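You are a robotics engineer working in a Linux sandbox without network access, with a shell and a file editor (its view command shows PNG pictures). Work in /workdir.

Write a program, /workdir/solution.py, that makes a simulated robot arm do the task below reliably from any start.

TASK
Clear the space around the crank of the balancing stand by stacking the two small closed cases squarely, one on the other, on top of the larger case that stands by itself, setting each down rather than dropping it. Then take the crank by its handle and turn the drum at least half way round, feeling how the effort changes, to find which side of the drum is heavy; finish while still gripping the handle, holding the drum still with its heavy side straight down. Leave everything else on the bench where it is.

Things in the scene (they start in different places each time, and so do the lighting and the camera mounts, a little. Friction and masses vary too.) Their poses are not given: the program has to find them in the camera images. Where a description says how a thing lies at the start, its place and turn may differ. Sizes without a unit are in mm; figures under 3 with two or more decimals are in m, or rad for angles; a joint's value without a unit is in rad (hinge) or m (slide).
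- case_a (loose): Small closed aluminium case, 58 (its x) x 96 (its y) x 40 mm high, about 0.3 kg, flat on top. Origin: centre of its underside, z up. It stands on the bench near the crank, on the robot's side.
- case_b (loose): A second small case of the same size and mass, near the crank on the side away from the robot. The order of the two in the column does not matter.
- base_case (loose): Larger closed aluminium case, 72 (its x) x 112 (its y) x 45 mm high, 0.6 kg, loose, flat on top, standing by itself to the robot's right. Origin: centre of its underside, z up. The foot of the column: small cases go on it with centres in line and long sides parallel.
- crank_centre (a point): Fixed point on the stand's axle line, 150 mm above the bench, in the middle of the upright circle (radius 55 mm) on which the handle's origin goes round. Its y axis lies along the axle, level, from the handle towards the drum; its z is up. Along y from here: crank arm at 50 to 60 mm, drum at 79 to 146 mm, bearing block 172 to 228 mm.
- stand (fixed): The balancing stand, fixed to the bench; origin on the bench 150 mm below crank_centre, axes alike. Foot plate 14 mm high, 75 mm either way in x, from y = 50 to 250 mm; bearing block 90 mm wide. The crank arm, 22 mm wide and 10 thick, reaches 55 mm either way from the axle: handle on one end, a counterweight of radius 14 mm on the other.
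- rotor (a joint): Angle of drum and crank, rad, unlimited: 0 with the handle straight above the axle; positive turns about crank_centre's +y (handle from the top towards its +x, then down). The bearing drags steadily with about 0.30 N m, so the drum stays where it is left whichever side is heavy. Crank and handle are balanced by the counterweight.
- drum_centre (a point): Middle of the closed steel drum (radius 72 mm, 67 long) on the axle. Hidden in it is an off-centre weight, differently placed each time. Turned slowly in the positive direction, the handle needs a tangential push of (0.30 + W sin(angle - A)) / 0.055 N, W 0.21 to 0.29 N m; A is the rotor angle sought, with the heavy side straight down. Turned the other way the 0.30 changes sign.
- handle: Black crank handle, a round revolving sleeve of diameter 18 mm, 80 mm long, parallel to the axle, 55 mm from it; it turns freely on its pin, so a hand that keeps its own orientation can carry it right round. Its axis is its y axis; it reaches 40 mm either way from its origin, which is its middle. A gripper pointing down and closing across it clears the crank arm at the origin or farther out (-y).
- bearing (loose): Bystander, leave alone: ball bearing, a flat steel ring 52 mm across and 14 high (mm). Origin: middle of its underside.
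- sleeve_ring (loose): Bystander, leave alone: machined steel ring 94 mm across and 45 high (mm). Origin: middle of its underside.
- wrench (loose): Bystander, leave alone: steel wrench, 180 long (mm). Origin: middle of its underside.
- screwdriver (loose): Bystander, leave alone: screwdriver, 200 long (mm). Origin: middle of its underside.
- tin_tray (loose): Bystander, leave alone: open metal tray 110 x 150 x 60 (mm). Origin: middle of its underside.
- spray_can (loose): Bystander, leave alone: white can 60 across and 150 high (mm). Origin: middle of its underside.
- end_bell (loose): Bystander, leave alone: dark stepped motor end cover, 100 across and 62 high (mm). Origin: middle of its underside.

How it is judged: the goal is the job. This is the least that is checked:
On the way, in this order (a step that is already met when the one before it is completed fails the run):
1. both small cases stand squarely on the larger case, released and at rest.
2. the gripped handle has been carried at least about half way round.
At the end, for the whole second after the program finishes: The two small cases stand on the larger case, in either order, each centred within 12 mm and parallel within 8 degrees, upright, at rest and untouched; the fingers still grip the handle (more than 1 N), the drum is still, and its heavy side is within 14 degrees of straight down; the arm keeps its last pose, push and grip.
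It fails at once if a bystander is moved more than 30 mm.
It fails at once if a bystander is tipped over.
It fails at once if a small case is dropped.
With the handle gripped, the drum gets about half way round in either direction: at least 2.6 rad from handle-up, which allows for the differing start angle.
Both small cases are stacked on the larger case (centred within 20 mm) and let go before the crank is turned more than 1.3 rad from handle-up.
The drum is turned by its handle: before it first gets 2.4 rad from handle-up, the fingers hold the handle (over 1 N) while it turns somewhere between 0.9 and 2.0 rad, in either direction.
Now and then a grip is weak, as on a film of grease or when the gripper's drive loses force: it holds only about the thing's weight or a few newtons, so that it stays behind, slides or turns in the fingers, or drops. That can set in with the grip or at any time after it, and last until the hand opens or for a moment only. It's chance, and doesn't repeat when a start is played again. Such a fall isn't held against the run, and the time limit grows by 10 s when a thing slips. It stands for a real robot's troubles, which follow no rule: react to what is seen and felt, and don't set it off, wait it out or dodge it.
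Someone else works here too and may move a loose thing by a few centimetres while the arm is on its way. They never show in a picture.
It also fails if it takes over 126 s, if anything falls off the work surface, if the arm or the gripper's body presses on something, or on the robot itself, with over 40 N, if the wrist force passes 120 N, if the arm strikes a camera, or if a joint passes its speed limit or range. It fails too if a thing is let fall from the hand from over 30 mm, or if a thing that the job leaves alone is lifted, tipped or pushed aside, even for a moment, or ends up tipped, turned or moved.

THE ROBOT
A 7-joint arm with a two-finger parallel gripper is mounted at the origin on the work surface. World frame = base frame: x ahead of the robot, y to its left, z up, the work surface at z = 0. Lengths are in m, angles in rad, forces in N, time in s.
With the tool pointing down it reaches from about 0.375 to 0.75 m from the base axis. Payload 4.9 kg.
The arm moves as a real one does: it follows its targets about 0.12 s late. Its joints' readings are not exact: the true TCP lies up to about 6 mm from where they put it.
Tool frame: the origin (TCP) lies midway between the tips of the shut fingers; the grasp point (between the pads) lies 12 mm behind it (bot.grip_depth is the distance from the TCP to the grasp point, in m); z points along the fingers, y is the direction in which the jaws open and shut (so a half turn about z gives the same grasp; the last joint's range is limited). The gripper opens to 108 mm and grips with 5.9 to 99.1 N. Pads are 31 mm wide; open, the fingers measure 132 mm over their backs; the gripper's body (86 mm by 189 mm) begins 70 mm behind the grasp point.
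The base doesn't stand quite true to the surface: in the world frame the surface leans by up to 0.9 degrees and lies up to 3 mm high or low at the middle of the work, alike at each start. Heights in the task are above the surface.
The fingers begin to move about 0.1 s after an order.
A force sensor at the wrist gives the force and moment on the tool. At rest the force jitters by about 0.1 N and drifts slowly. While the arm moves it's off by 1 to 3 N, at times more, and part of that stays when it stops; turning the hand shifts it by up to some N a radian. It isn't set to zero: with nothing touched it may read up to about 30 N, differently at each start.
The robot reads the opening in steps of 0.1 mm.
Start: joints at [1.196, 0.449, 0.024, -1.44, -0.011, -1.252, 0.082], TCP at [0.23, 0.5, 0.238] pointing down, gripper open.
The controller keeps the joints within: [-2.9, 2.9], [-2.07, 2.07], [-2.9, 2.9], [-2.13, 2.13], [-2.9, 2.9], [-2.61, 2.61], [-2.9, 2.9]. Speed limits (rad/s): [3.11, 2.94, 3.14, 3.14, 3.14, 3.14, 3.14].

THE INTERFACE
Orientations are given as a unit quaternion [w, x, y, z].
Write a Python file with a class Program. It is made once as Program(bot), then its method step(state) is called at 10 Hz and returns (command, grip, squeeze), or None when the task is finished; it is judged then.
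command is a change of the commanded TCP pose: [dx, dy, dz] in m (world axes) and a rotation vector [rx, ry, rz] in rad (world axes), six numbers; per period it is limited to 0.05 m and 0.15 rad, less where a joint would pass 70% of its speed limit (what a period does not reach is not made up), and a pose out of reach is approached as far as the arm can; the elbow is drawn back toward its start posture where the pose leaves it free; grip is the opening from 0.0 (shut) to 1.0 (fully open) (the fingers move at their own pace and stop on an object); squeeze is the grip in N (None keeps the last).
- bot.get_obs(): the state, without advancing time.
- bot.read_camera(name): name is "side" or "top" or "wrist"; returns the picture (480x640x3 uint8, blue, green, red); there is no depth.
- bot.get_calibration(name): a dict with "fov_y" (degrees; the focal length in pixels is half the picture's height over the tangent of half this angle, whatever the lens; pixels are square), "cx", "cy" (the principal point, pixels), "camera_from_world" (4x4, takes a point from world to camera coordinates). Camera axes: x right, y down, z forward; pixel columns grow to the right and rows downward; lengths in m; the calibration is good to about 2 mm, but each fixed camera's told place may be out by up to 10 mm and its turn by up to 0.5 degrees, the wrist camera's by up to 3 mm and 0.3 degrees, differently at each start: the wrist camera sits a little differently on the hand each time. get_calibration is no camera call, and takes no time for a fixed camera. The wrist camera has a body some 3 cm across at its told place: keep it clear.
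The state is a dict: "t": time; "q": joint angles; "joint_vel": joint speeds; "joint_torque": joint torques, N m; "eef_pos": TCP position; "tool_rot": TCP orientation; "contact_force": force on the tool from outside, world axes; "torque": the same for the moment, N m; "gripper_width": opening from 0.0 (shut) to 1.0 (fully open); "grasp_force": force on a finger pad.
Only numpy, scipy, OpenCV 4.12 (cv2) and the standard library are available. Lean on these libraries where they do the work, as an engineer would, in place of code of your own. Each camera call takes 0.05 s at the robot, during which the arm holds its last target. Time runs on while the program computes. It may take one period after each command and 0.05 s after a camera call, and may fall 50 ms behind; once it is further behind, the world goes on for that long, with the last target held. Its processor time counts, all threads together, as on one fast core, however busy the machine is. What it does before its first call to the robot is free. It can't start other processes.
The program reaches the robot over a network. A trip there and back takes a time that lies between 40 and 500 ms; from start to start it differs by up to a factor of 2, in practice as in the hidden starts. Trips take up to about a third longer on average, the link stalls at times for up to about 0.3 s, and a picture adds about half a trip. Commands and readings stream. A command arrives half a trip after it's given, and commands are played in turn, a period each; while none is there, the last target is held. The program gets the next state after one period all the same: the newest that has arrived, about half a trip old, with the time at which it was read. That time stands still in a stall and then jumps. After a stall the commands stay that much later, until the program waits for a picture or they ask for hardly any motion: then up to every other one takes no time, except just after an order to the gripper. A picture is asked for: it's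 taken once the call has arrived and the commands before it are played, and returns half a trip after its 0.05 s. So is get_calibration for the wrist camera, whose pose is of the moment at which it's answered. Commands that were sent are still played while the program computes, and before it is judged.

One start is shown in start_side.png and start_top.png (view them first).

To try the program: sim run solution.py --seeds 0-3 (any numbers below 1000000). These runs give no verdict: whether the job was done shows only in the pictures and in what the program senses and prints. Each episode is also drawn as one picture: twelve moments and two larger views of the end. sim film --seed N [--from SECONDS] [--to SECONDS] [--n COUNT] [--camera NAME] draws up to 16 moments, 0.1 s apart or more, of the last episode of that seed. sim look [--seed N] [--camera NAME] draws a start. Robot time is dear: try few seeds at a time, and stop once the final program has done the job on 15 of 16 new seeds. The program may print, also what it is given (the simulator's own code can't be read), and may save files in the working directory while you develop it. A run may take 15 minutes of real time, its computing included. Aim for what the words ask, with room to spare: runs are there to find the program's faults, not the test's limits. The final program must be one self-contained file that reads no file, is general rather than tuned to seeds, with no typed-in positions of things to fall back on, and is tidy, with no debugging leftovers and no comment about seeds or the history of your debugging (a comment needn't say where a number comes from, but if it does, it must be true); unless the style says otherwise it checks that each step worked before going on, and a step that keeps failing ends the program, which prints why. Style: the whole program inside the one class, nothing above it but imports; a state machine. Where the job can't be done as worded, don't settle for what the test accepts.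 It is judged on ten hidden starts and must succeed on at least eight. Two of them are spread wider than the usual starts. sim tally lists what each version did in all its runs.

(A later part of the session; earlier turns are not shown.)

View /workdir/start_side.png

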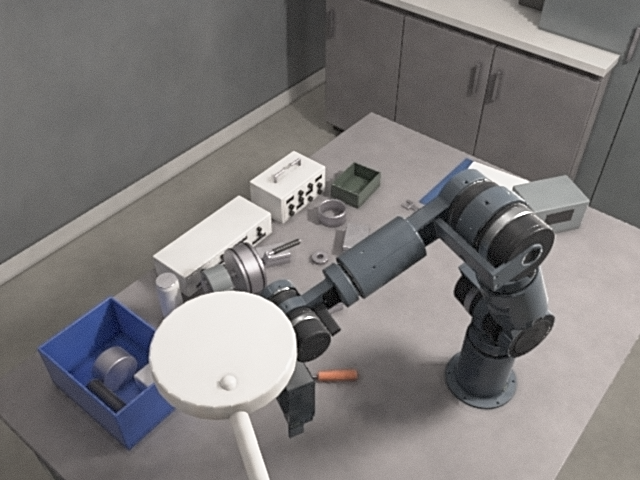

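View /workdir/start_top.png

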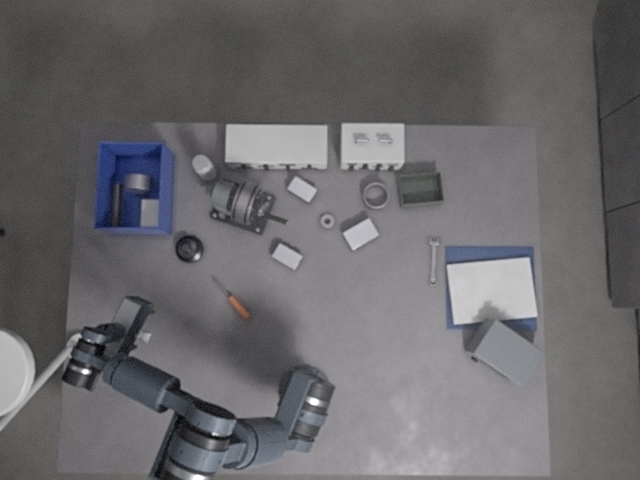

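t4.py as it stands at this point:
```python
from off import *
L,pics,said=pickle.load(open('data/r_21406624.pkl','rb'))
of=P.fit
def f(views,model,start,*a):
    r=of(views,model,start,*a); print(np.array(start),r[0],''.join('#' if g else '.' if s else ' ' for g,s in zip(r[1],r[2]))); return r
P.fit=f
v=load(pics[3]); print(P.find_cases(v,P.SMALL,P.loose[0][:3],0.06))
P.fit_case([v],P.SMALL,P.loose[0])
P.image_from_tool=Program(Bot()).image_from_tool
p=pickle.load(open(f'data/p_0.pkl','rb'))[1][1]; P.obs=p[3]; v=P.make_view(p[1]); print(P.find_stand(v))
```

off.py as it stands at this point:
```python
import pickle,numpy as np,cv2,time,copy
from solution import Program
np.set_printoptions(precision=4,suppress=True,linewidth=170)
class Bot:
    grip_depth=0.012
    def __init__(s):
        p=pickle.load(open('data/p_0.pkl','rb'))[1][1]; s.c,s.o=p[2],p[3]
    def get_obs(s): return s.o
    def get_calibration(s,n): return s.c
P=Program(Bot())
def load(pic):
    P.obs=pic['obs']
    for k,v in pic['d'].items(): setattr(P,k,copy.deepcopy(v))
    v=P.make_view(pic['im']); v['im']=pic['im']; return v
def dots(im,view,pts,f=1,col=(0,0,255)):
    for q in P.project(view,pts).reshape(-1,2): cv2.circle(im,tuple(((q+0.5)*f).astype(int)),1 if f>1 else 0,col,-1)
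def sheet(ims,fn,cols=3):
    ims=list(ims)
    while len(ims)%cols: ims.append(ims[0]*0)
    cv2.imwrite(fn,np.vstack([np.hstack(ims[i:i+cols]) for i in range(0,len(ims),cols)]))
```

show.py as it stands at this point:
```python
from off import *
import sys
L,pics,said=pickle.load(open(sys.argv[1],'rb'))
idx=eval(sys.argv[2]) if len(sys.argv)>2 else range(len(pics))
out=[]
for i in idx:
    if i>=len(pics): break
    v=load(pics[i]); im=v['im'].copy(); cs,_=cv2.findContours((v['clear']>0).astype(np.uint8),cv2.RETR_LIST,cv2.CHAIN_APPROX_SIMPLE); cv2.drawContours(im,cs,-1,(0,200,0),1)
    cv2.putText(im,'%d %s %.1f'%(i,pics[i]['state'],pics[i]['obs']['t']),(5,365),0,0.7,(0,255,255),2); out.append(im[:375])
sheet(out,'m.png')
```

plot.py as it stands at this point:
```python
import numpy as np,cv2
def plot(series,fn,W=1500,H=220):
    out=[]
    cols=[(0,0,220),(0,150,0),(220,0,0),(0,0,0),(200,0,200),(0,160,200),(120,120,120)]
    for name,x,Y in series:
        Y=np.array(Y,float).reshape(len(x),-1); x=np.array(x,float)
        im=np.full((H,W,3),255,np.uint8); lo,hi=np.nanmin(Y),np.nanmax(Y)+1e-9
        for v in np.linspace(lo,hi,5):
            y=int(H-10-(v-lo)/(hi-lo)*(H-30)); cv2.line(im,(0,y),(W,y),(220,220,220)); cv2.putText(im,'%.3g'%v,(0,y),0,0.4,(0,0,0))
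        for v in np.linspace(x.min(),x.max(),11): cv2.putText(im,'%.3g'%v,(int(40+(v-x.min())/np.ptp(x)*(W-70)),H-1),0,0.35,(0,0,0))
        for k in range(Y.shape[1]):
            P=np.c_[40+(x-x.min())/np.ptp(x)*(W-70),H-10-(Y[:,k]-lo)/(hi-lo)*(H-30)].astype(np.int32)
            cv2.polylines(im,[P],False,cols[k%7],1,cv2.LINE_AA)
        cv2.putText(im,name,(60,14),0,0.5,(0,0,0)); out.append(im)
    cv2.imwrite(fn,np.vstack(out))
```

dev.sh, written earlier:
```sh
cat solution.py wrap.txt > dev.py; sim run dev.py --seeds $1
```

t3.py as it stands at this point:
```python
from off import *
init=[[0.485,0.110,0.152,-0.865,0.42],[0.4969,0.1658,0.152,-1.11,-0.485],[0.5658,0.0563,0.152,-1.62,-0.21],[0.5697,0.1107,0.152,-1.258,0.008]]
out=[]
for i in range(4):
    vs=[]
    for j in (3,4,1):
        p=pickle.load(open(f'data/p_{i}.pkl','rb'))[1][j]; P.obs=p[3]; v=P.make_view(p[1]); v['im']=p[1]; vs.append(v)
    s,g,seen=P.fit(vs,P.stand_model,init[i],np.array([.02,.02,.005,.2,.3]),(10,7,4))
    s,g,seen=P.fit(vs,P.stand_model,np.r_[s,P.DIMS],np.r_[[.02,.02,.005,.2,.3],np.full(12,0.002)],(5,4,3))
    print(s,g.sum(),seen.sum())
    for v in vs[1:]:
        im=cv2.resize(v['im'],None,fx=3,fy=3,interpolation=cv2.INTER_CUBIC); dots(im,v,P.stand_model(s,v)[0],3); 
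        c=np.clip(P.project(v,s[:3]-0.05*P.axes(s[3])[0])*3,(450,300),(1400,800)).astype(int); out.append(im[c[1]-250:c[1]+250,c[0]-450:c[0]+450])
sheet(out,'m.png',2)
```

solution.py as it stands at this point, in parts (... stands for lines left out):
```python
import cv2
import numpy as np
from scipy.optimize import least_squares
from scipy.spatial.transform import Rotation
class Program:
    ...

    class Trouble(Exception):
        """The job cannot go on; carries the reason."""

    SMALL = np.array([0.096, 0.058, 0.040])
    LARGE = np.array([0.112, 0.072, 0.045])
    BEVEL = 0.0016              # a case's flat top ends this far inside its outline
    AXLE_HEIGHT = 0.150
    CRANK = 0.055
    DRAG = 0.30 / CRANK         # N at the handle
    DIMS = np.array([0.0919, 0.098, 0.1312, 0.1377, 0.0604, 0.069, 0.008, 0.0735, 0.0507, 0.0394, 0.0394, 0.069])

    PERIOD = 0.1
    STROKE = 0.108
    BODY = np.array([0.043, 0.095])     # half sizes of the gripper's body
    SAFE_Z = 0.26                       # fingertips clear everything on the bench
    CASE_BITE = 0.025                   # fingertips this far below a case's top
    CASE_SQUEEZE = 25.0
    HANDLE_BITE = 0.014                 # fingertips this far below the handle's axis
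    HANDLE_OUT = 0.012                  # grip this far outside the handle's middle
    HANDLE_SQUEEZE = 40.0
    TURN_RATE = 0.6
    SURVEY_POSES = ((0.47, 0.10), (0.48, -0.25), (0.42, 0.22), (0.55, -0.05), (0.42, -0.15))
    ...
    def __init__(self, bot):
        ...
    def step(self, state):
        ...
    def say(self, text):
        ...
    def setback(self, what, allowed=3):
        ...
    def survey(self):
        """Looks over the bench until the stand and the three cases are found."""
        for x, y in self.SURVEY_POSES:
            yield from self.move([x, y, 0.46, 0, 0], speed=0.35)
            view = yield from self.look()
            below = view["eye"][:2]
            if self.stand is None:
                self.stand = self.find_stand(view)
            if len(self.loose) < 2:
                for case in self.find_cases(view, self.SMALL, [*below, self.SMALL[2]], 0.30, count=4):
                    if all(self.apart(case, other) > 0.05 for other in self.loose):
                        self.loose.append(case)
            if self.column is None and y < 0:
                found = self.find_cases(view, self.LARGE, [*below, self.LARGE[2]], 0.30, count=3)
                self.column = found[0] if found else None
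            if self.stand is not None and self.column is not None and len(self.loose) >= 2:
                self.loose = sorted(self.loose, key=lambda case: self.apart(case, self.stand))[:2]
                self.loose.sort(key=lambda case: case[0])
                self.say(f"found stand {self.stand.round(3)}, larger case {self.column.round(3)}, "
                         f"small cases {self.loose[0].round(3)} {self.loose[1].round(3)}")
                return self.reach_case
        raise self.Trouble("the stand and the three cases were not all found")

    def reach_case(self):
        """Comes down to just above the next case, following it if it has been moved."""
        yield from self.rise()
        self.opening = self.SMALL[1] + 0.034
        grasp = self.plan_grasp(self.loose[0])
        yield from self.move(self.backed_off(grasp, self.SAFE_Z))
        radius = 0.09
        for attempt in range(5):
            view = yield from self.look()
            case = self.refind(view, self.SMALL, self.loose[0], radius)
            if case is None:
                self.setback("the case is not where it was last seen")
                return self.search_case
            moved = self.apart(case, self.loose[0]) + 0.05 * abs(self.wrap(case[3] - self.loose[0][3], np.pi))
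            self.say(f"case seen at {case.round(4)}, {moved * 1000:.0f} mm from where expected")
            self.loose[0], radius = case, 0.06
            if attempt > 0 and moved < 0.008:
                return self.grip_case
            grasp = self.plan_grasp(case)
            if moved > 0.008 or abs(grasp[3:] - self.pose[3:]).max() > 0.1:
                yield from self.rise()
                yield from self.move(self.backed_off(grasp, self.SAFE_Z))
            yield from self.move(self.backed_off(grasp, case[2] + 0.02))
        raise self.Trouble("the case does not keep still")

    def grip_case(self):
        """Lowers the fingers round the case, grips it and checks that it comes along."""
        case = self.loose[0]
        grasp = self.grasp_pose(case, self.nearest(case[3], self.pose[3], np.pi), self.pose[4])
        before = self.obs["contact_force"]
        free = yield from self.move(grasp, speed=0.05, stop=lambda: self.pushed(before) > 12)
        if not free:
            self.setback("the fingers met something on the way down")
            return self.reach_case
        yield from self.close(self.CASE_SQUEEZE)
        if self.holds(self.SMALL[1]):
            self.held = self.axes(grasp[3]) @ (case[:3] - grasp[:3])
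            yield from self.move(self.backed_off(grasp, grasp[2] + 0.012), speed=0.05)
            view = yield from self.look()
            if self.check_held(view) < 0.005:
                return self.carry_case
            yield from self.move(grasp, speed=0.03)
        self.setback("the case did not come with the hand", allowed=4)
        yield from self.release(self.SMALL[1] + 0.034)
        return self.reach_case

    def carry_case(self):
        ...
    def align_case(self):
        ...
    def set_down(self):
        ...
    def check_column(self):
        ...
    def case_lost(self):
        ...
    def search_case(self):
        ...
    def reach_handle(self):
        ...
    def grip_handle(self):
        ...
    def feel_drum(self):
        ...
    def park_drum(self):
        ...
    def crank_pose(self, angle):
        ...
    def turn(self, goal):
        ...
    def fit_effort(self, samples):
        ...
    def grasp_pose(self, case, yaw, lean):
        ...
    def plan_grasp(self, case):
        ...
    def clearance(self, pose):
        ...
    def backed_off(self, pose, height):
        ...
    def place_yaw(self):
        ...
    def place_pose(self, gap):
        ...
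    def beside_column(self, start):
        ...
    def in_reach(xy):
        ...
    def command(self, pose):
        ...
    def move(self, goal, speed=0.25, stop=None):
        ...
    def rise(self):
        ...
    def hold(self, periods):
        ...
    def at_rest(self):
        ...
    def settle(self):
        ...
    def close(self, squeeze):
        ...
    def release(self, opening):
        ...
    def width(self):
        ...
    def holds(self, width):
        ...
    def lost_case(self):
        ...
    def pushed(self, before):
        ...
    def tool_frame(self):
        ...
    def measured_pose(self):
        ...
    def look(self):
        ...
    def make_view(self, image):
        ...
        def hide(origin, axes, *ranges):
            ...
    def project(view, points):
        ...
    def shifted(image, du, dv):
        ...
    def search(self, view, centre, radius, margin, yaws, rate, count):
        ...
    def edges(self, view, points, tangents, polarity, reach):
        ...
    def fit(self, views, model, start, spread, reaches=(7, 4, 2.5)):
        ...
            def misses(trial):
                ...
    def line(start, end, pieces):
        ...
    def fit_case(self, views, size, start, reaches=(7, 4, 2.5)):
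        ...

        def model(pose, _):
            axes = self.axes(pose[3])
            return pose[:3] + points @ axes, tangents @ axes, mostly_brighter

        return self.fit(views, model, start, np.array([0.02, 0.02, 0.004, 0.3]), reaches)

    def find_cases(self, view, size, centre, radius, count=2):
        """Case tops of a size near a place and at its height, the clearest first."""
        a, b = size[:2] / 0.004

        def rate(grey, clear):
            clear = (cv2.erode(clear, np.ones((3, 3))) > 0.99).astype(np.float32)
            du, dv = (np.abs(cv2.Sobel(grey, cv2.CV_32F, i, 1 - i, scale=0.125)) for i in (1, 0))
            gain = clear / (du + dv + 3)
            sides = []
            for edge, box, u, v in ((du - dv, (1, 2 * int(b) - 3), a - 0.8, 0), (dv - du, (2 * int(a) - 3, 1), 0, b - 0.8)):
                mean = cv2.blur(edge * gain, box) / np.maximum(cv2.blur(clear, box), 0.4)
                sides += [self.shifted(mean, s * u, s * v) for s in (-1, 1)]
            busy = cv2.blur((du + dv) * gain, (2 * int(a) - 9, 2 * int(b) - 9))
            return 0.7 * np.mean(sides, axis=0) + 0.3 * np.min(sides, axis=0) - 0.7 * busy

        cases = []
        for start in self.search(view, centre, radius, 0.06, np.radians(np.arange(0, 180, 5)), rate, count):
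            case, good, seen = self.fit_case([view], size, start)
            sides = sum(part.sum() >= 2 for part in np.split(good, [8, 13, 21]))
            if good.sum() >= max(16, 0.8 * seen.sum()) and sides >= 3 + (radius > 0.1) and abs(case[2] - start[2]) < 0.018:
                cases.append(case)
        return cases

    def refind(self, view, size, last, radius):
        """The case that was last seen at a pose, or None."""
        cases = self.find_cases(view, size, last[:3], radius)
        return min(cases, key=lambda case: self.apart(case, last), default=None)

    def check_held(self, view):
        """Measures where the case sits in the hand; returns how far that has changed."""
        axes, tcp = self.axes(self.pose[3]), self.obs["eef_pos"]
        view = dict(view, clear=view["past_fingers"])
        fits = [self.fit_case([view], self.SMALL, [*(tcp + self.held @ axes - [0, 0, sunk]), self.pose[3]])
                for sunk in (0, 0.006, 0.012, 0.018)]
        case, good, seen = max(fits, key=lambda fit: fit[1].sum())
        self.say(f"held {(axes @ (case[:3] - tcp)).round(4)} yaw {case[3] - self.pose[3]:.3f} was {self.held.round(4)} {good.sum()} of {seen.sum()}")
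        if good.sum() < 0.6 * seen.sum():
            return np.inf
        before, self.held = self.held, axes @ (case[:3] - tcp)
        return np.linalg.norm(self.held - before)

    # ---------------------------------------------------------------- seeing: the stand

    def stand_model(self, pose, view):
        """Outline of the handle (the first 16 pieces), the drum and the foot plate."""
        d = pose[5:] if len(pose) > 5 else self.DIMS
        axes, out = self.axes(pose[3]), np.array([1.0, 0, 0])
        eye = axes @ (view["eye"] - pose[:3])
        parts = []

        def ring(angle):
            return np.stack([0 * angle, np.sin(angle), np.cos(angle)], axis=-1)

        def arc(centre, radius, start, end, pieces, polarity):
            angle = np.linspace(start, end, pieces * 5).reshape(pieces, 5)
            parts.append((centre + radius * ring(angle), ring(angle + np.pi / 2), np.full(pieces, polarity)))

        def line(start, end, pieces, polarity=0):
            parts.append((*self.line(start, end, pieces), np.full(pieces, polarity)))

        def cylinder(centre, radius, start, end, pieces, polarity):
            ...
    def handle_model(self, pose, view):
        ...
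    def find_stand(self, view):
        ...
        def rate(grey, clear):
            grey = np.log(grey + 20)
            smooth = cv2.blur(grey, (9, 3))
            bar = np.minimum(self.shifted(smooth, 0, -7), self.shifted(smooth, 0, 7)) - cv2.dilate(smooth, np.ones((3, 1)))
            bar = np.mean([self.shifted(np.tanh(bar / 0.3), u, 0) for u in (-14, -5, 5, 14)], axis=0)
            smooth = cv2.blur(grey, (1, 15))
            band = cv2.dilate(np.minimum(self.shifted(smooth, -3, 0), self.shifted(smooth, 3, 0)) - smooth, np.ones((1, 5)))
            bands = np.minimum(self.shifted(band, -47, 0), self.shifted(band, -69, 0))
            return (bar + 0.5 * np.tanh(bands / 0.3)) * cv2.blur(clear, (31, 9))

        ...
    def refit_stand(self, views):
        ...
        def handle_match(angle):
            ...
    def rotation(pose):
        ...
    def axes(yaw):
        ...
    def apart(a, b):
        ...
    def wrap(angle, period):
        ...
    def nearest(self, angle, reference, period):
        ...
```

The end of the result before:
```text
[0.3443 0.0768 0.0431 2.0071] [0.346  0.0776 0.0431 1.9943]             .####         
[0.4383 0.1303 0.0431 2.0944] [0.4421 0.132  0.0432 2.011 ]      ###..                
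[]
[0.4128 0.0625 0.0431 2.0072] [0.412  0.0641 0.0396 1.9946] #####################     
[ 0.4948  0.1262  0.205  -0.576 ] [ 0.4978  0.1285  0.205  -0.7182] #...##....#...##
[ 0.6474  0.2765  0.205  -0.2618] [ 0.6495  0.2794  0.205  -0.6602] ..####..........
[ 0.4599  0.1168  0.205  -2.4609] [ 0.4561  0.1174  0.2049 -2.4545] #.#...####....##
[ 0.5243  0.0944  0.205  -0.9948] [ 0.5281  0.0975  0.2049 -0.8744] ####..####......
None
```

```bash
cd /workdir; python3 - <<'E'
s=open('solution.py').read()
old=s[s.index("            smooth = cv2.blur(grey, (9, 3))"):s.index("            smooth = cv2.blur(grey, (1, 15))")]
s=s.replace(old,"""            slope = cv2.blur(np.tanh(cv2.Sobel(grey, cv2.CV_32F, 0, 1, scale=1.2)), (37, 2))
            bar = np.minimum(self.shifted(slope, 0, 4.5), -self.shifted(slope, 0, -3.5))
""")
s=s.replace("(bar + 0.5 * np.tanh(bands / 0.3))","(bar + 0.25 * np.tanh(bands / 0.2))")
s=s.replace("gain = clear / (du + dv + 3)","gain = clear / (du + dv + 4)").replace("- 0.7 * busy","- 0.4 * busy")
s=s.replace("""            clear = (cv2.erode(clear, np.ones((3, 3))) > 0.99).astype(np.float32)
""","""            clear = (cv2.erode(clear, np.ones((5, 5))) > 0.99).astype(np.float32)
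            grey = cv2.medianBlur(grey, 5)      # takes out the brushed finish and the lid's seam
""")
s=s.replace("radius, count=2):","radius, count=3):").replace("speed=0.35","speed=0.3").replace("case[2] + 0.02))","case[2] + 0.035))")
open('solution.py','w').write(s)
E
python3 t4.py; python3 -c "
from off import *
for i in range(4):
  for j in (1,2,3,4):
    p=pickle.load(open(f'data/p_{i}.pkl','rb'))[1][j]; P.obs=p[3]; v=P.make_view(p[1]); t=time.time()
    if j in(1,4): print(P.find_stand(v),time.time()-t)
    print(i,j,P.find_cases(v,P.SMALL,[*v['eye'][:2],0.04],0.3,4),P.find_cases(v,P.LARGE,[*v['eye'][:2],0.045],0.3,3))
"
```

```text
[0.4128 0.0625 0.0431 2.0071] [0.412  0.0641 0.0397 1.9949] #####################     
[0.3494 0.0704 0.0431 2.0071] [0.3492 0.0703 0.0431 1.9939]        ..   .####         
[0.3958 0.0987 0.0431 2.0071] [0.3963 0.0989 0.04   1.9937]     ####.....####         
[array([0.412 , 0.0641, 0.0397, 1.9949])]
[0.4128 0.0625 0.0431 2.0072] [0.412  0.0641 0.0396 1.9946] #####################     
[ 0.5061  0.1233  0.205  -0.8901] [ 0.506   0.1238  0.2048 -0.8727] ################
[ 0.5061  0.1238  0.15   -0.8727  0.    ] [ 0.4962  0.116   0.1503 -0.9014  0.2289] ######..#######....#.#..##....##.. .##..  ######.#...##.###.####
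[ 0.4975  0.1167  0.15   -0.8727  0.2   ] [ 0.4883  0.1084  0.1548 -0.8628  0.4385] ################  #..#############  ####  #########..###########
[ 0.4883  0.1084  0.1548 -0.8628  0.4385]
[ 0.4883  0.1084  0.1548 -0.8628  0.4385] 0.2521998882293701
0 1 [array([0.6212, 0.1466, 0.0472, 2.0728]), array([0.3461, 0.2405, 0.0312, 2.1658])] []
0 2 [] [array([ 0.5881, -0.3979,  0.0469,  2.179 ])]
0 3 [array([ 0.4251, -0.0027,  0.0408,  2.4606]), array([0.6254, 0.1486, 0.0447, 2.0787])] []
None 0.26274704933166504
0 4 [array([0.6215, 0.1474, 0.0443, 2.0755])] []
[ 0.4983  0.1628  0.153  -1.1109 -0.4624] 0.28586649894714355
1 1 [array([0.4097, 0.0626, 0.0434, 1.9968]), array([0.6393, 0.156 , 0.0469, 2.0608]), array([0.4379, 0.3541, 0.0399, 0.2795])] []
1 2 [] [array([ 0.5472, -0.3357,  0.0457,  1.7322])]
1 3 [array([0.4145, 0.0625, 0.0397, 1.9947]), array([0.6438, 0.1542, 0.0478, 2.0552])] []
None 0.27626585960388184
1 4 [array([0.6397, 0.1566, 0.0446, 2.0645])] []
[ 0.5622  0.0539  0.1536 -1.6146 -0.1421] 0.1856067180633545
2 1 [array([ 0.688 , -0.017 ,  0.0423,  1.5386])] [array([ 0.4536, -0.2094,  0.0458,  2.3944])]
2 2 [array([ 0.688 , -0.016 ,  0.0455,  1.5309])] [array([ 0.4539, -0.2071,  0.0451,  2.3963])]
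2 3 [array([0.4402, 0.0111, 0.0409, 1.3528]), array([ 0.6915, -0.016 ,  0.0425,  1.5387])] []
[ 0.5634  0.0544  0.155  -1.6039 -0.147 ] 0.19440937042236328
2 4 [array([ 0.6884, -0.016 ,  0.0419,  1.5412]), array([0.4375, 0.0115, 0.0409, 1.3519])] [array([ 0.6772, -0.0231,  0.0582,  1.5303])]
[ 0.5706  0.1086  0.1533 -1.2576  0.0045] 0.18029046058654785
3 1 [array([0.6987, 0.1073, 0.0433, 1.7136]), array([0.4673, 0.0363, 0.0469, 1.6596])] [array([ 0.4609, -0.1655,  0.0453,  1.9291])]
3 2 [array([0.4691, 0.0226, 0.0411, 1.6588]), array([ 0.7064, -0.3332,  0.0416,  0.0719])] [array([ 0.463 , -0.1626,  0.0457,  1.9226]), array([ 0.6876, -0.3972,  0.0444,  0.0587])]
3 3 [array([0.47  , 0.0396, 0.0441, 1.6624]), array([0.7032, 0.1123, 0.0401, 1.7168])] []
None 0.25003862380981445
3 4 [array([0.6999, 0.1092, 0.04  , 1.7166]), array([0.4673, 0.0368, 0.0416, 1.6633])] []
```

```bash
cd /workdir; python3 - <<'E'
s=open('solution.py').read()
s=s.replace("""            if good.sum() >= max(16, 0.8 * seen.sum()) and sides >= 3 + (radius > 0.1) and abs(case[2] - start[2]) < 0.018:
                cases.append(case)
        return cases
""","""            if (good.sum() >= max(16, 0.8 * seen.sum()) and sides >= 3 and abs(case[2] - start[2]) < 0.016
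                    and self.is_bright(view, case) and not self.behind_stand(view, case)):
                cases.append(case)
        return cases

    def is_bright(self, view, case):
        \"\"\"Whether a patch is light enough to be bare aluminium.\"\"\"
        patch = cv2.getRectSubPix(view["grey"], (15, 15), tuple(self.project(view, case[:3])))
        return patch.mean() > 0.75 * np.median(view["grey"][view["clear"] > 0])

    def behind_stand(self, view, case):
        \"\"\"Whether the line of sight to a place runs through the drum or the bearing block.\"\"\"
        if self.stand is None:
            return False
        ray = np.linspace(case[:3], view["eye"], 60)
        along, side, up = self.axes(self.stand[3]) @ (ray - self.stand[:3]).T
        return np.any((np.abs(along + 0.155) < 0.09) & (np.hypot(side, np.maximum(up, 0)) < 0.075))
""")
s=s.replace("""            if len(self.loose) < 2:
                for case in self.find_cases(view, self.SMALL, [*below, self.SMALL[2]], 0.30, count=4):
                    if all(self.apart(case, other) > 0.05 for other in self.loose):
                        self.loose.append(case)
            if self.column is None and y < 0:
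                found = self.find_cases(view, self.LARGE, [*below, self.LARGE[2]], 0.30, count=3)
                self.column = found[0] if found else None
            if self.stand is not None and self.column is not None and len(self.loose) >= 2:
                self.loose = sorted(self.loose, key=lambda case: self.apart(case, self.stand))[:2]
                self.loose.sort(key=lambda case: case[0])
""","""            if self.stand is None:
                continue
            if len(small) < 2:
                for case in self.find_cases(view, self.SMALL, [*self.stand[:2], self.SMALL[2]], 0.22, count=5):
                    small.setdefault((self.axes(self.stand[3])[1] @ (case[:3] - self.stand[:3])) > 0, case)
            if self.column is None and y < 0:
                found = self.find_cases(view, self.LARGE, [*view["eye"][:2], self.LARGE[2]], 0.30, count=4)
                self.column = next((case for case in found if all(self.apart(case, other) > 0.06 for other in small.values())), None)
            if self.column is not None and len(small) == 2:
                self.loose = [small[False], small[True]]
""").replace("""            below = view["eye"][:2]
""","").replace("""        for x, y in self.SURVEY_POSES:""","""        small = {}      # one on either side of the axle
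        for x, y in self.SURVEY_POSES:""")
open('solution.py','w').write(s)
E
sh dev.sh 1
```

```text
seed 1: ran (49.68 s, 1.45 s of it while the program computed)
  peaks (forces smoothed over 0.04 s; joint_speed as a share of its limit): {'wrist_N': 6.93, 'joint_speed': 0.43}
  printed:
       6.7 s  found stand [ 0.498  0.163  0.154 -1.111 -0.46 ], larger case [ 0.546 -0.336  0.045  1.73 ], small cases [0.409 0.063 0.045 1.995] [0.638 0.156 0.048 2.061]
      10.0 s  case seen at [0.4125 0.0628 0.0426 2.0061], 4 mm from where expected
      11.7 s  case seen at [0.4119 0.0641 0.0397 1.9961], 2 mm from where expected
      15.1 s  held [0.0057 0.0001 0.0116] yaw 0.001 was [0.0043 0.     0.025 ] 7 of 7
      15.6 s  the case did not come with the hand; trying again
      18.0 s  case seen at [0.4141 0.0635 0.0417 2.0148], 3 mm from where expected
      19.7 s  case seen at [0.4135 0.065  0.0394 2.003 ], 2 mm from where expected
      23.0 s  held [0.0059 0.0001 0.0119] yaw 0.002 was [0.0043 0.     0.025 ] 7 of 7
      23.5 s  the case did not come with the hand; trying again
      25.9 s  case seen at [0.4158 0.0645 0.0414 2.0219], 3 mm from where expected
      27.6 s  case seen at [0.4151 0.0658 0.0395 2.0104], 2 mm from where expected
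      31.0 s  held [ 0.0058 -0.0002  0.0113] yaw 0.009 was [ 0.0043 -0.      0.025 ] 7 of 7
      31.5 s  the case did not come with the hand; trying again
      33.9 s  case seen at [0.4174 0.0651 0.0417 2.0288], 3 mm from where expected
      35.6 s  case seen at [0.4168 0.0666 0.0394 2.0204], 2 mm from where expected
      40.1 s  the case did not come with the hand; trying again
      42.6 s  case seen at [0.4194 0.065  0.0436 2.0307], 4 mm from where expected
      44.2 s  case seen at [0.4187 0.0674 0.0397 2.0283], 3 mm from where expected
      47.7 s  held [0.0027 0.0021 0.0063] yaw 0.008 was [ 0.0043 -0.      0.025 ] 7 of 7
      48.2 s  giving up: the case did not come with the hand, 5 times
    saved data/r_21415438.pkl
seed 1 drawn, picture: /workdir/pics/film_7_1.png
1 run
```

```bash
cd /workdir; python3 show.py data/r_21415438.pkl "[3,4,7]"; cat > pl.py <<'E'
import pickle,sys,numpy as np
from plot import plot
L=pickle.load(open(sys.argv[1],'rb'))[0]; a,b=float(sys.argv[2]),float(sys.argv[3]); L=[l for l in L if a<=l['t']<=b]
g=lambda k:np.array([l[k] for l in L]); t=g('t'); F=g('contact_force')
plot([('F',t,F-F[0]),('z',t,np.c_[g('eef_pos')[:,2],g('cmd')[:,2]]),('width',t,np.c_[g('gripper_width')*108,g('opening')*1000]),('grasp',t,g('grasp_force'))],'f.png')
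E
python3 pl.py data/r_21415438.pkl 11 48
```

View /workdir/m.png

View /workdir/f.png

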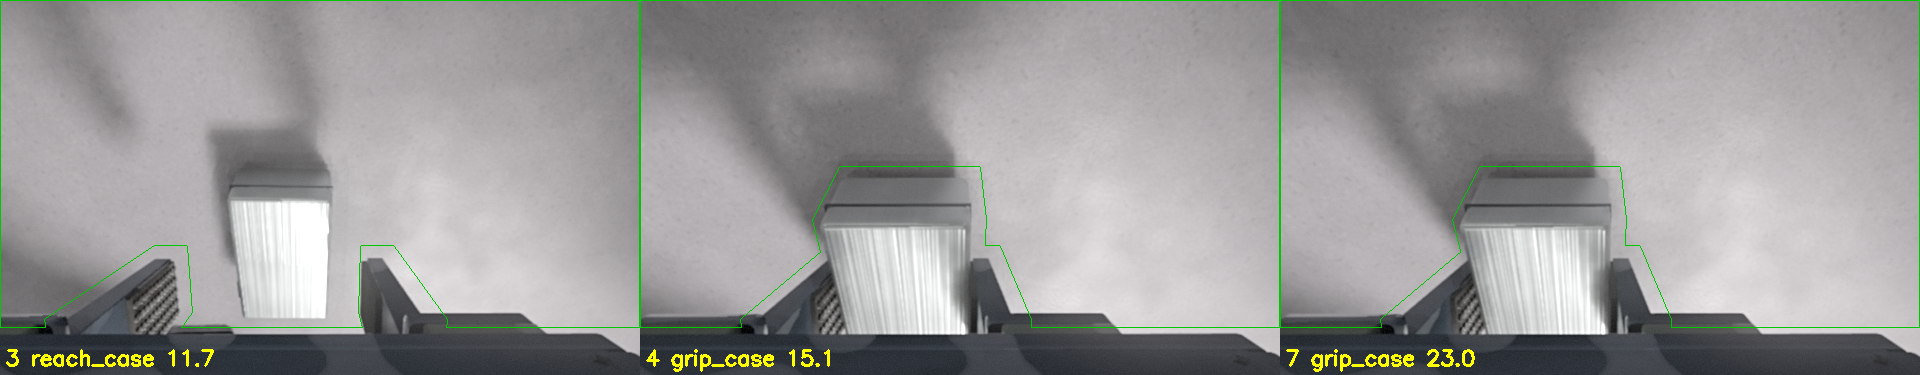

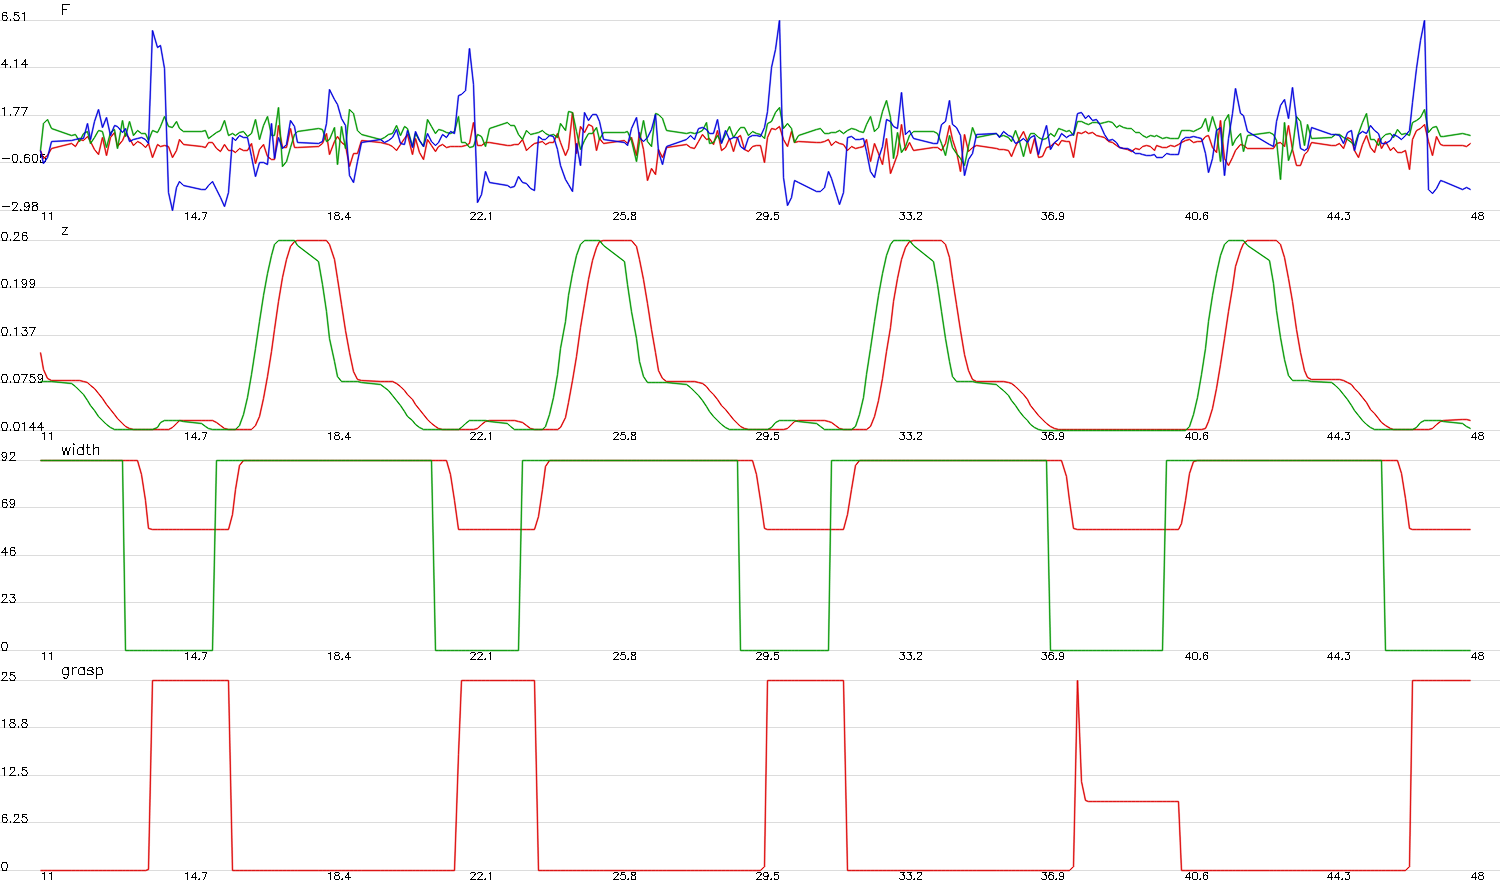

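```bash
cd /workdir; python3 - <<'E'
s=open('solution.py').read()
old=s[s.index("    def check_held(self"):s.index("    # ---------------------------------------------------------------- seeing: the stand")]
s=s.replace(old,'''    def check_held(self, view):
        """Measures where the case sits in the hand, by its near end; returns how far that has changed."""
        end, side, height = self.SMALL / (2, 2, 1)
        rim, width = end - self.BEVEL, side - self.BEVEL
        parts = [(self.line((x, -0.024, z), (x, 0.024, z), 4), polarity)
                 for x, z, polarity in ((rim, 0, 0.5), (end, -self.SEAM[0], 1), (end, -self.SEAM[1], -1))]
        for s in (-1, 1):
            parts.append((self.line((rim - 0.002, s * width, 0), (rim - 0.016, s * width, 0), 2), 0))
            parts.append((self.line((end, s * (side - 0.001), -0.015), (end, s * (side - 0.001), 0.004 - height), 2), 0))
        points, tangents = (np.concatenate([line[i] for line, _ in parts]) for i in (0, 1))
        polarity = np.concatenate([np.full(len(line[0]), sign) for line, sign in parts])
        axes, tcp = self.axes(self.pose[3]), self.obs["eef_pos"]

        def model(held, _):
            return tcp + (held + points) @ axes, tangents @ axes, polarity

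        view = dict(view, clear=view["past_fingers"])
        fits = [self.fit([view], model, self.held - [0, 0, sunk], np.array([0.001, 0.003, 0.004]), (4, 2.5))
                for sunk in (0, 0.005, -0.005, 0.01, 0.015, 0.02)]
        held, good, seen = max(fits, key=lambda fit: fit[1].sum())
        self.say(f"held {held.round(4)} was {self.held.round(4)} {good.sum()} of {seen.sum()}")
        if good.sum() < 0.6 * seen.sum():
            return np.inf
        before, self.held = self.held, held
        return np.linalg.norm(held - before)

''')
s=s.replace("    AXLE_HEIGHT =","    SEAM = (0.0145, 0.0125)     # lower and upper edge of the lid's dark seam, below the top\n    AXLE_HEIGHT =")
open('solution.py','w').write(s)
E
cat > t5.py <<'E'
from off import *
L,pics,said=pickle.load(open('data/r_21415438.pkl','rb'))
of=P.fit; out=[]
def f(views,model,start,*a):
    r=of(views,model,start,*a); print(np.array(start),r[0],''.join('#' if g else '.' if s else ' ' for g,s in zip(r[1],r[2]))); f.m=model; return r
P.fit=f
for p in pics:
  if p['state']=='grip_case':
    v=load(p); P.check_held(v); im=cv2.resize(v['im'],None,fx=3,fy=3,interpolation=cv2.INTER_CUBIC); dots(im,v,f.m(P.held,0)[0],3); out.append(im[480:900,480:1100])
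sheet(out,'m.png',2)
E
python3 t5.py
```

View /workdir/m.png

```text
[0.0043 0.     0.025 ] [0.0043 0.0011 0.0246] .###........# ##  #.
[0.0043 0.     0.02  ] [0.0039 0.0015 0.0211] .###....####. ### ..
[0.0043 0.     0.03  ] [0.0045 0.0016 0.0264] ########....  ##  ..
[0.0043 0.     0.015 ] [0.0042 0.0011 0.0159] ............. ##. .#
[0.0043 0.     0.01  ] [0.0047 0.0004 0.0101] ####........##...#..
[0.0043 0.     0.005 ] [0.0042 0.0001 0.0068] ####........##...#..
  15.1 s  held [0.0039 0.0015 0.0211] was [0.0043 0.     0.025 ] 10 of 18
[0.0043 0.     0.025 ] [0.0041 0.0012 0.0247] .###........# ##  #.
[0.0043 0.     0.02  ] [0.0039 0.0015 0.0214] .###....##### ### ..
[0.0043 0.     0.03  ] [0.0048 0.0016 0.0269] ########....  ##  ##
[0.0043 0.     0.015 ] [0.0042 0.0007 0.0157] ............# .#. .#
[0.0043 0.     0.01  ] [0.0048 0.0004 0.0102] ####........##.#.#..
[0.0043 0.     0.005 ] [0.0043 0.0001 0.0069] ####........###..#..
  23.0 s  held [0.0048 0.0016 0.0269] was [0.0043 0.     0.025 ] 12 of 16
[ 0.0043 -0.      0.025 ] [0.0029 0.001  0.0232] #.######....# ### ..
[ 0.0043 -0.      0.02  ] [0.002  0.0009 0.0178] ####....##### ##. ..
[ 0.0043 -0.      0.03  ] [0.0045 0.0013 0.0262] ########....  ##  ..
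[ 0.0043 -0.      0.015 ] [0.0042 0.0009 0.0158] ............# ##. ..
[ 0.0043 -0.      0.01  ] [0.0048 0.0006 0.0098] ####........##.#.#..
[ 0.0043 -0.      0.005 ] [0.0044 0.0002 0.0065] ####........##...#..
  31.0 s  held [0.0029 0.001  0.0232] was [ 0.0043 -0.      0.025 ] 11 of 18
[ 0.0043 -0.      0.025 ] [0.0048 0.0014 0.0263] #...####....# ### #.
[ 0.0043 -0.      0.02  ] [0.0034 0.0011 0.0199] ####....##### ##. ..
[ 0.0043 -0.      0.03  ] [0.0046 0.0015 0.0261] ########....  ##  ..
[ 0.0043 -0.      0.015 ] [0.0042 0.0008 0.0158] ............# .#. .#
[ 0.0043 -0.      0.01  ] [0.0048 0.0005 0.0097] ####........##.#.#..
[ 0.0043 -0.      0.005 ] [0.0044 0.0001 0.0064] ####........###..#..
  47.7 s  held [0.0034 0.0011 0.0199] was [ 0.0043 -0.      0.025 ] 11 of 18
```

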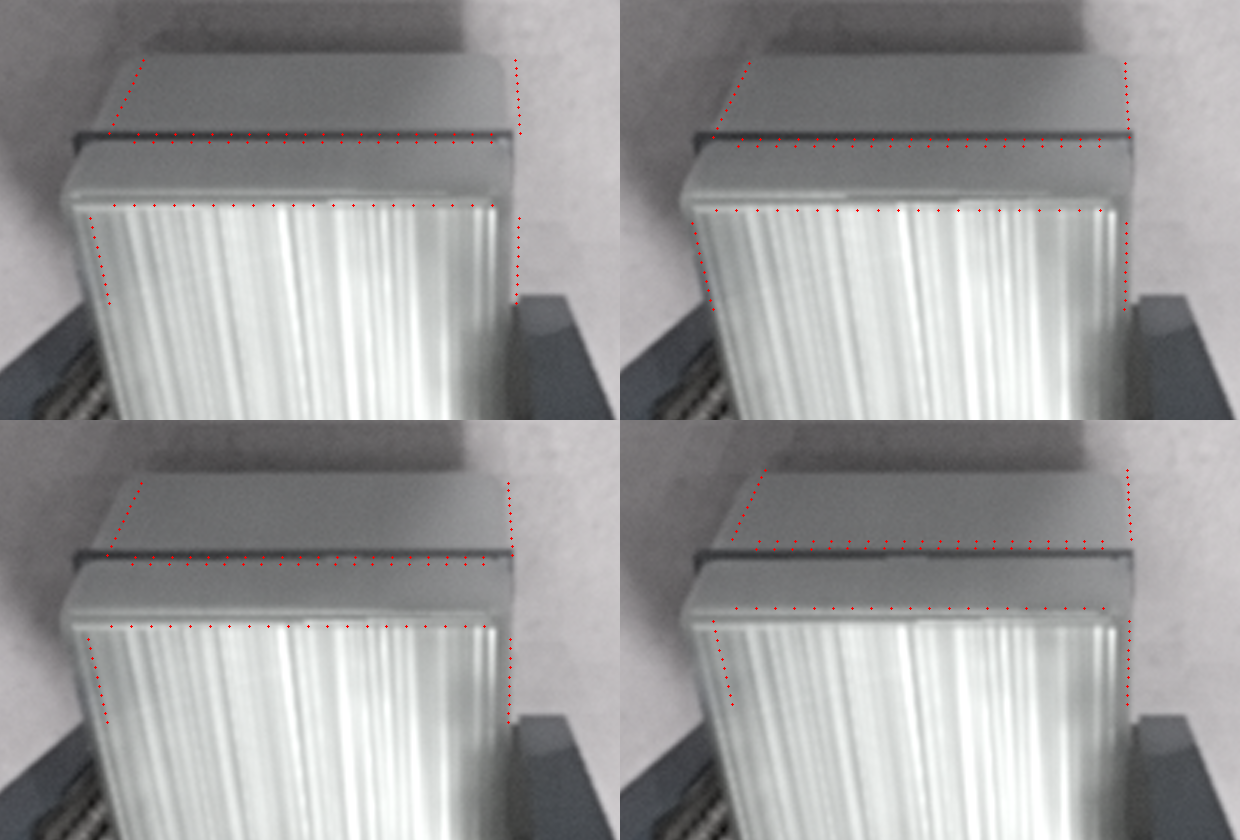

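```bash
cd /workdir; python3 - <<'E'
s=open('solution.py').read()
old=s[s.index("    def check_held(self"):s.index("    # ---------------------------------------------------------------- seeing: the stand")]
s=s.replace(old,'''    def check_held(self, view):
        """How far the case has sunk in the fingers, by the top edge and lid seam of its near end."""
        end = self.SMALL[0] / 2
        lines = [self.line((x, -0.024, z), (x, 0.024, z), 4)
                 for x, z in ((end - self.BEVEL, 0), (end, -self.SEAM[0]), (end, -self.SEAM[1]))]
        points, tangents = (np.concatenate(part) for part in zip(*lines))
        polarity = np.repeat([0.5, 1, -1], 4)
        axes, tcp = self.axes(self.pose[3]), self.obs["eef_pos"]

        def model(sunk, _):
            return tcp + (self.held + points - [0, 0, sunk[0]]) @ axes, tangents @ axes, polarity

        view = dict(view, clear=view["past_fingers"])
        fits = [self.fit([view], model, [sunk], np.array([0.005]), (3, 2))
                for sunk in sorted(np.arange(-0.012, 0.025, 0.004), key=abs)]
        (sunk,), good, _ = max(fits, key=lambda fit: fit[1].sum())
        self.say(f"sunk {sunk:.4f} {good.sum()}")
        if good.sum() < 8:
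            return np.inf
        if abs(sunk) > 0.005:
            self.held[2] -= sunk
        return abs(sunk)

''')
s=s.replace("SEAM = (0.0145, 0.0125)     # lower and upper","SEAM = (0.0145, 0.0162)     # upper and lower")
s=s.replace("grasp[2] + 0.012","grasp[2] + 0.015").replace("self.check_held(view) < 0.005","self.check_held(view) < 0.007")
open('solution.py','w').write(s)
E
python3 t5.py | grep sunk; sh dev.sh 1
```

```text
  15.1 s  sunk -0.0010 12
  23.0 s  sunk -0.0010 12
  31.0 s  sunk -0.0007 12
  47.7 s  sunk -0.0007 12
seed 1: ran (49.29 s, 1.63 s of it while the program computed)
  peaks (forces smoothed over 0.04 s; joint_speed as a share of its limit): {'wrist_N': 17.59, 'joint_speed': 0.69}
  printed:
       6.7 s  found stand [ 0.498  0.163  0.154 -1.111 -0.46 ], larger case [ 0.546 -0.336  0.045  1.731], small cases [0.409 0.063 0.045 1.995] [0.638 0.156 0.048 2.061]
      10.1 s  case seen at [0.4126 0.0627 0.0428 2.006 ], 4 mm from where expected
      11.7 s  case seen at [0.4119 0.0641 0.0397 1.9964], 2 mm from where expected
      15.2 s  sunk 0.0036 12
      18.1 s  sunk 0.0037 11
      18.1 s  column seen at [ 0.5536 -0.3351  0.0444  1.7382], 7 mm from where expected
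      19.8 s  sunk 0.0038 11
      19.8 s  column from above [ 0.5538 -0.335   0.0441  1.7349] 2 of 5
      19.8 s  the column is not under the case; trying again
      21.5 s  sunk 0.0034 9
      21.5 s  column seen at [ 0.5543 -0.3341  0.0429  1.7316], 1 mm from where expected
      23.2 s  sunk 0.0038 11
      23.2 s  column from above [ 0.5543 -0.334   0.0429  1.7298] 4 of 5
      24.6 s  touched down +5.7 mm from the height seen
      27.0 s  case stands 3.0 mm and 0.9 degrees from square [ 0.5569 -0.3355  0.086   1.7461]
      31.3 s  arm short of target [ 0.0025  0.0127 -0.0289  0.03   -0.0114]
      31.3 s  case seen at [0.6448 0.1579 0.044  2.0654], 7 mm from where expected
      32.8 s  case seen at [0.6448 0.1589 0.043  2.0763], 2 mm from where expected
      36.1 s  sunk -0.0022 10
      39.8 s  sunk -0.0021 12
      39.8 s  column seen at [ 0.5561 -0.3346  0.0835  1.7365], 1 mm from where expected
      41.5 s  sunk -0.0020 12
      41.5 s  column from above [ 0.5562 -0.3346  0.0835  1.7364] 0 of 0
      41.5 s  the column is not under the case; trying again
      43.0 s  sunk -0.0021 12
      43.0 s  column seen at [ 0.5567 -0.3338  0.0827  1.7371], 1 mm from where expected
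      44.6 s  sunk -0.0020 12
      44.6 s  column from above [ 0.5567 -0.3338  0.0827  1.7371] 0 of 0
      44.6 s  the column is not under the case; trying again
      46.2 s  sunk -0.0021 12
      46.2 s  column seen at [ 0.5566 -0.3339  0.0829  1.7377], 0 mm from where expected
      47.8 s  sunk -0.0021 12
      47.8 s  column from above [ 0.5566 -0.3338  0.0829  1.7376] 0 of 0
      47.8 s  giving up: the column is not under the case, 4 times
    saved data/r_21424223.pkl
seed 1 drawn, picture: /workdir/pics/film_8_1.png
1 run
```

```bash
cd /workdir; python3 show.py data/r_21424223.pkl "[4,5,6,8,9,10,11,13,14]"; python3 pl.py data/r_21424223.pkl 11 32
```

View /workdir/m.png

View /workdir/f.png

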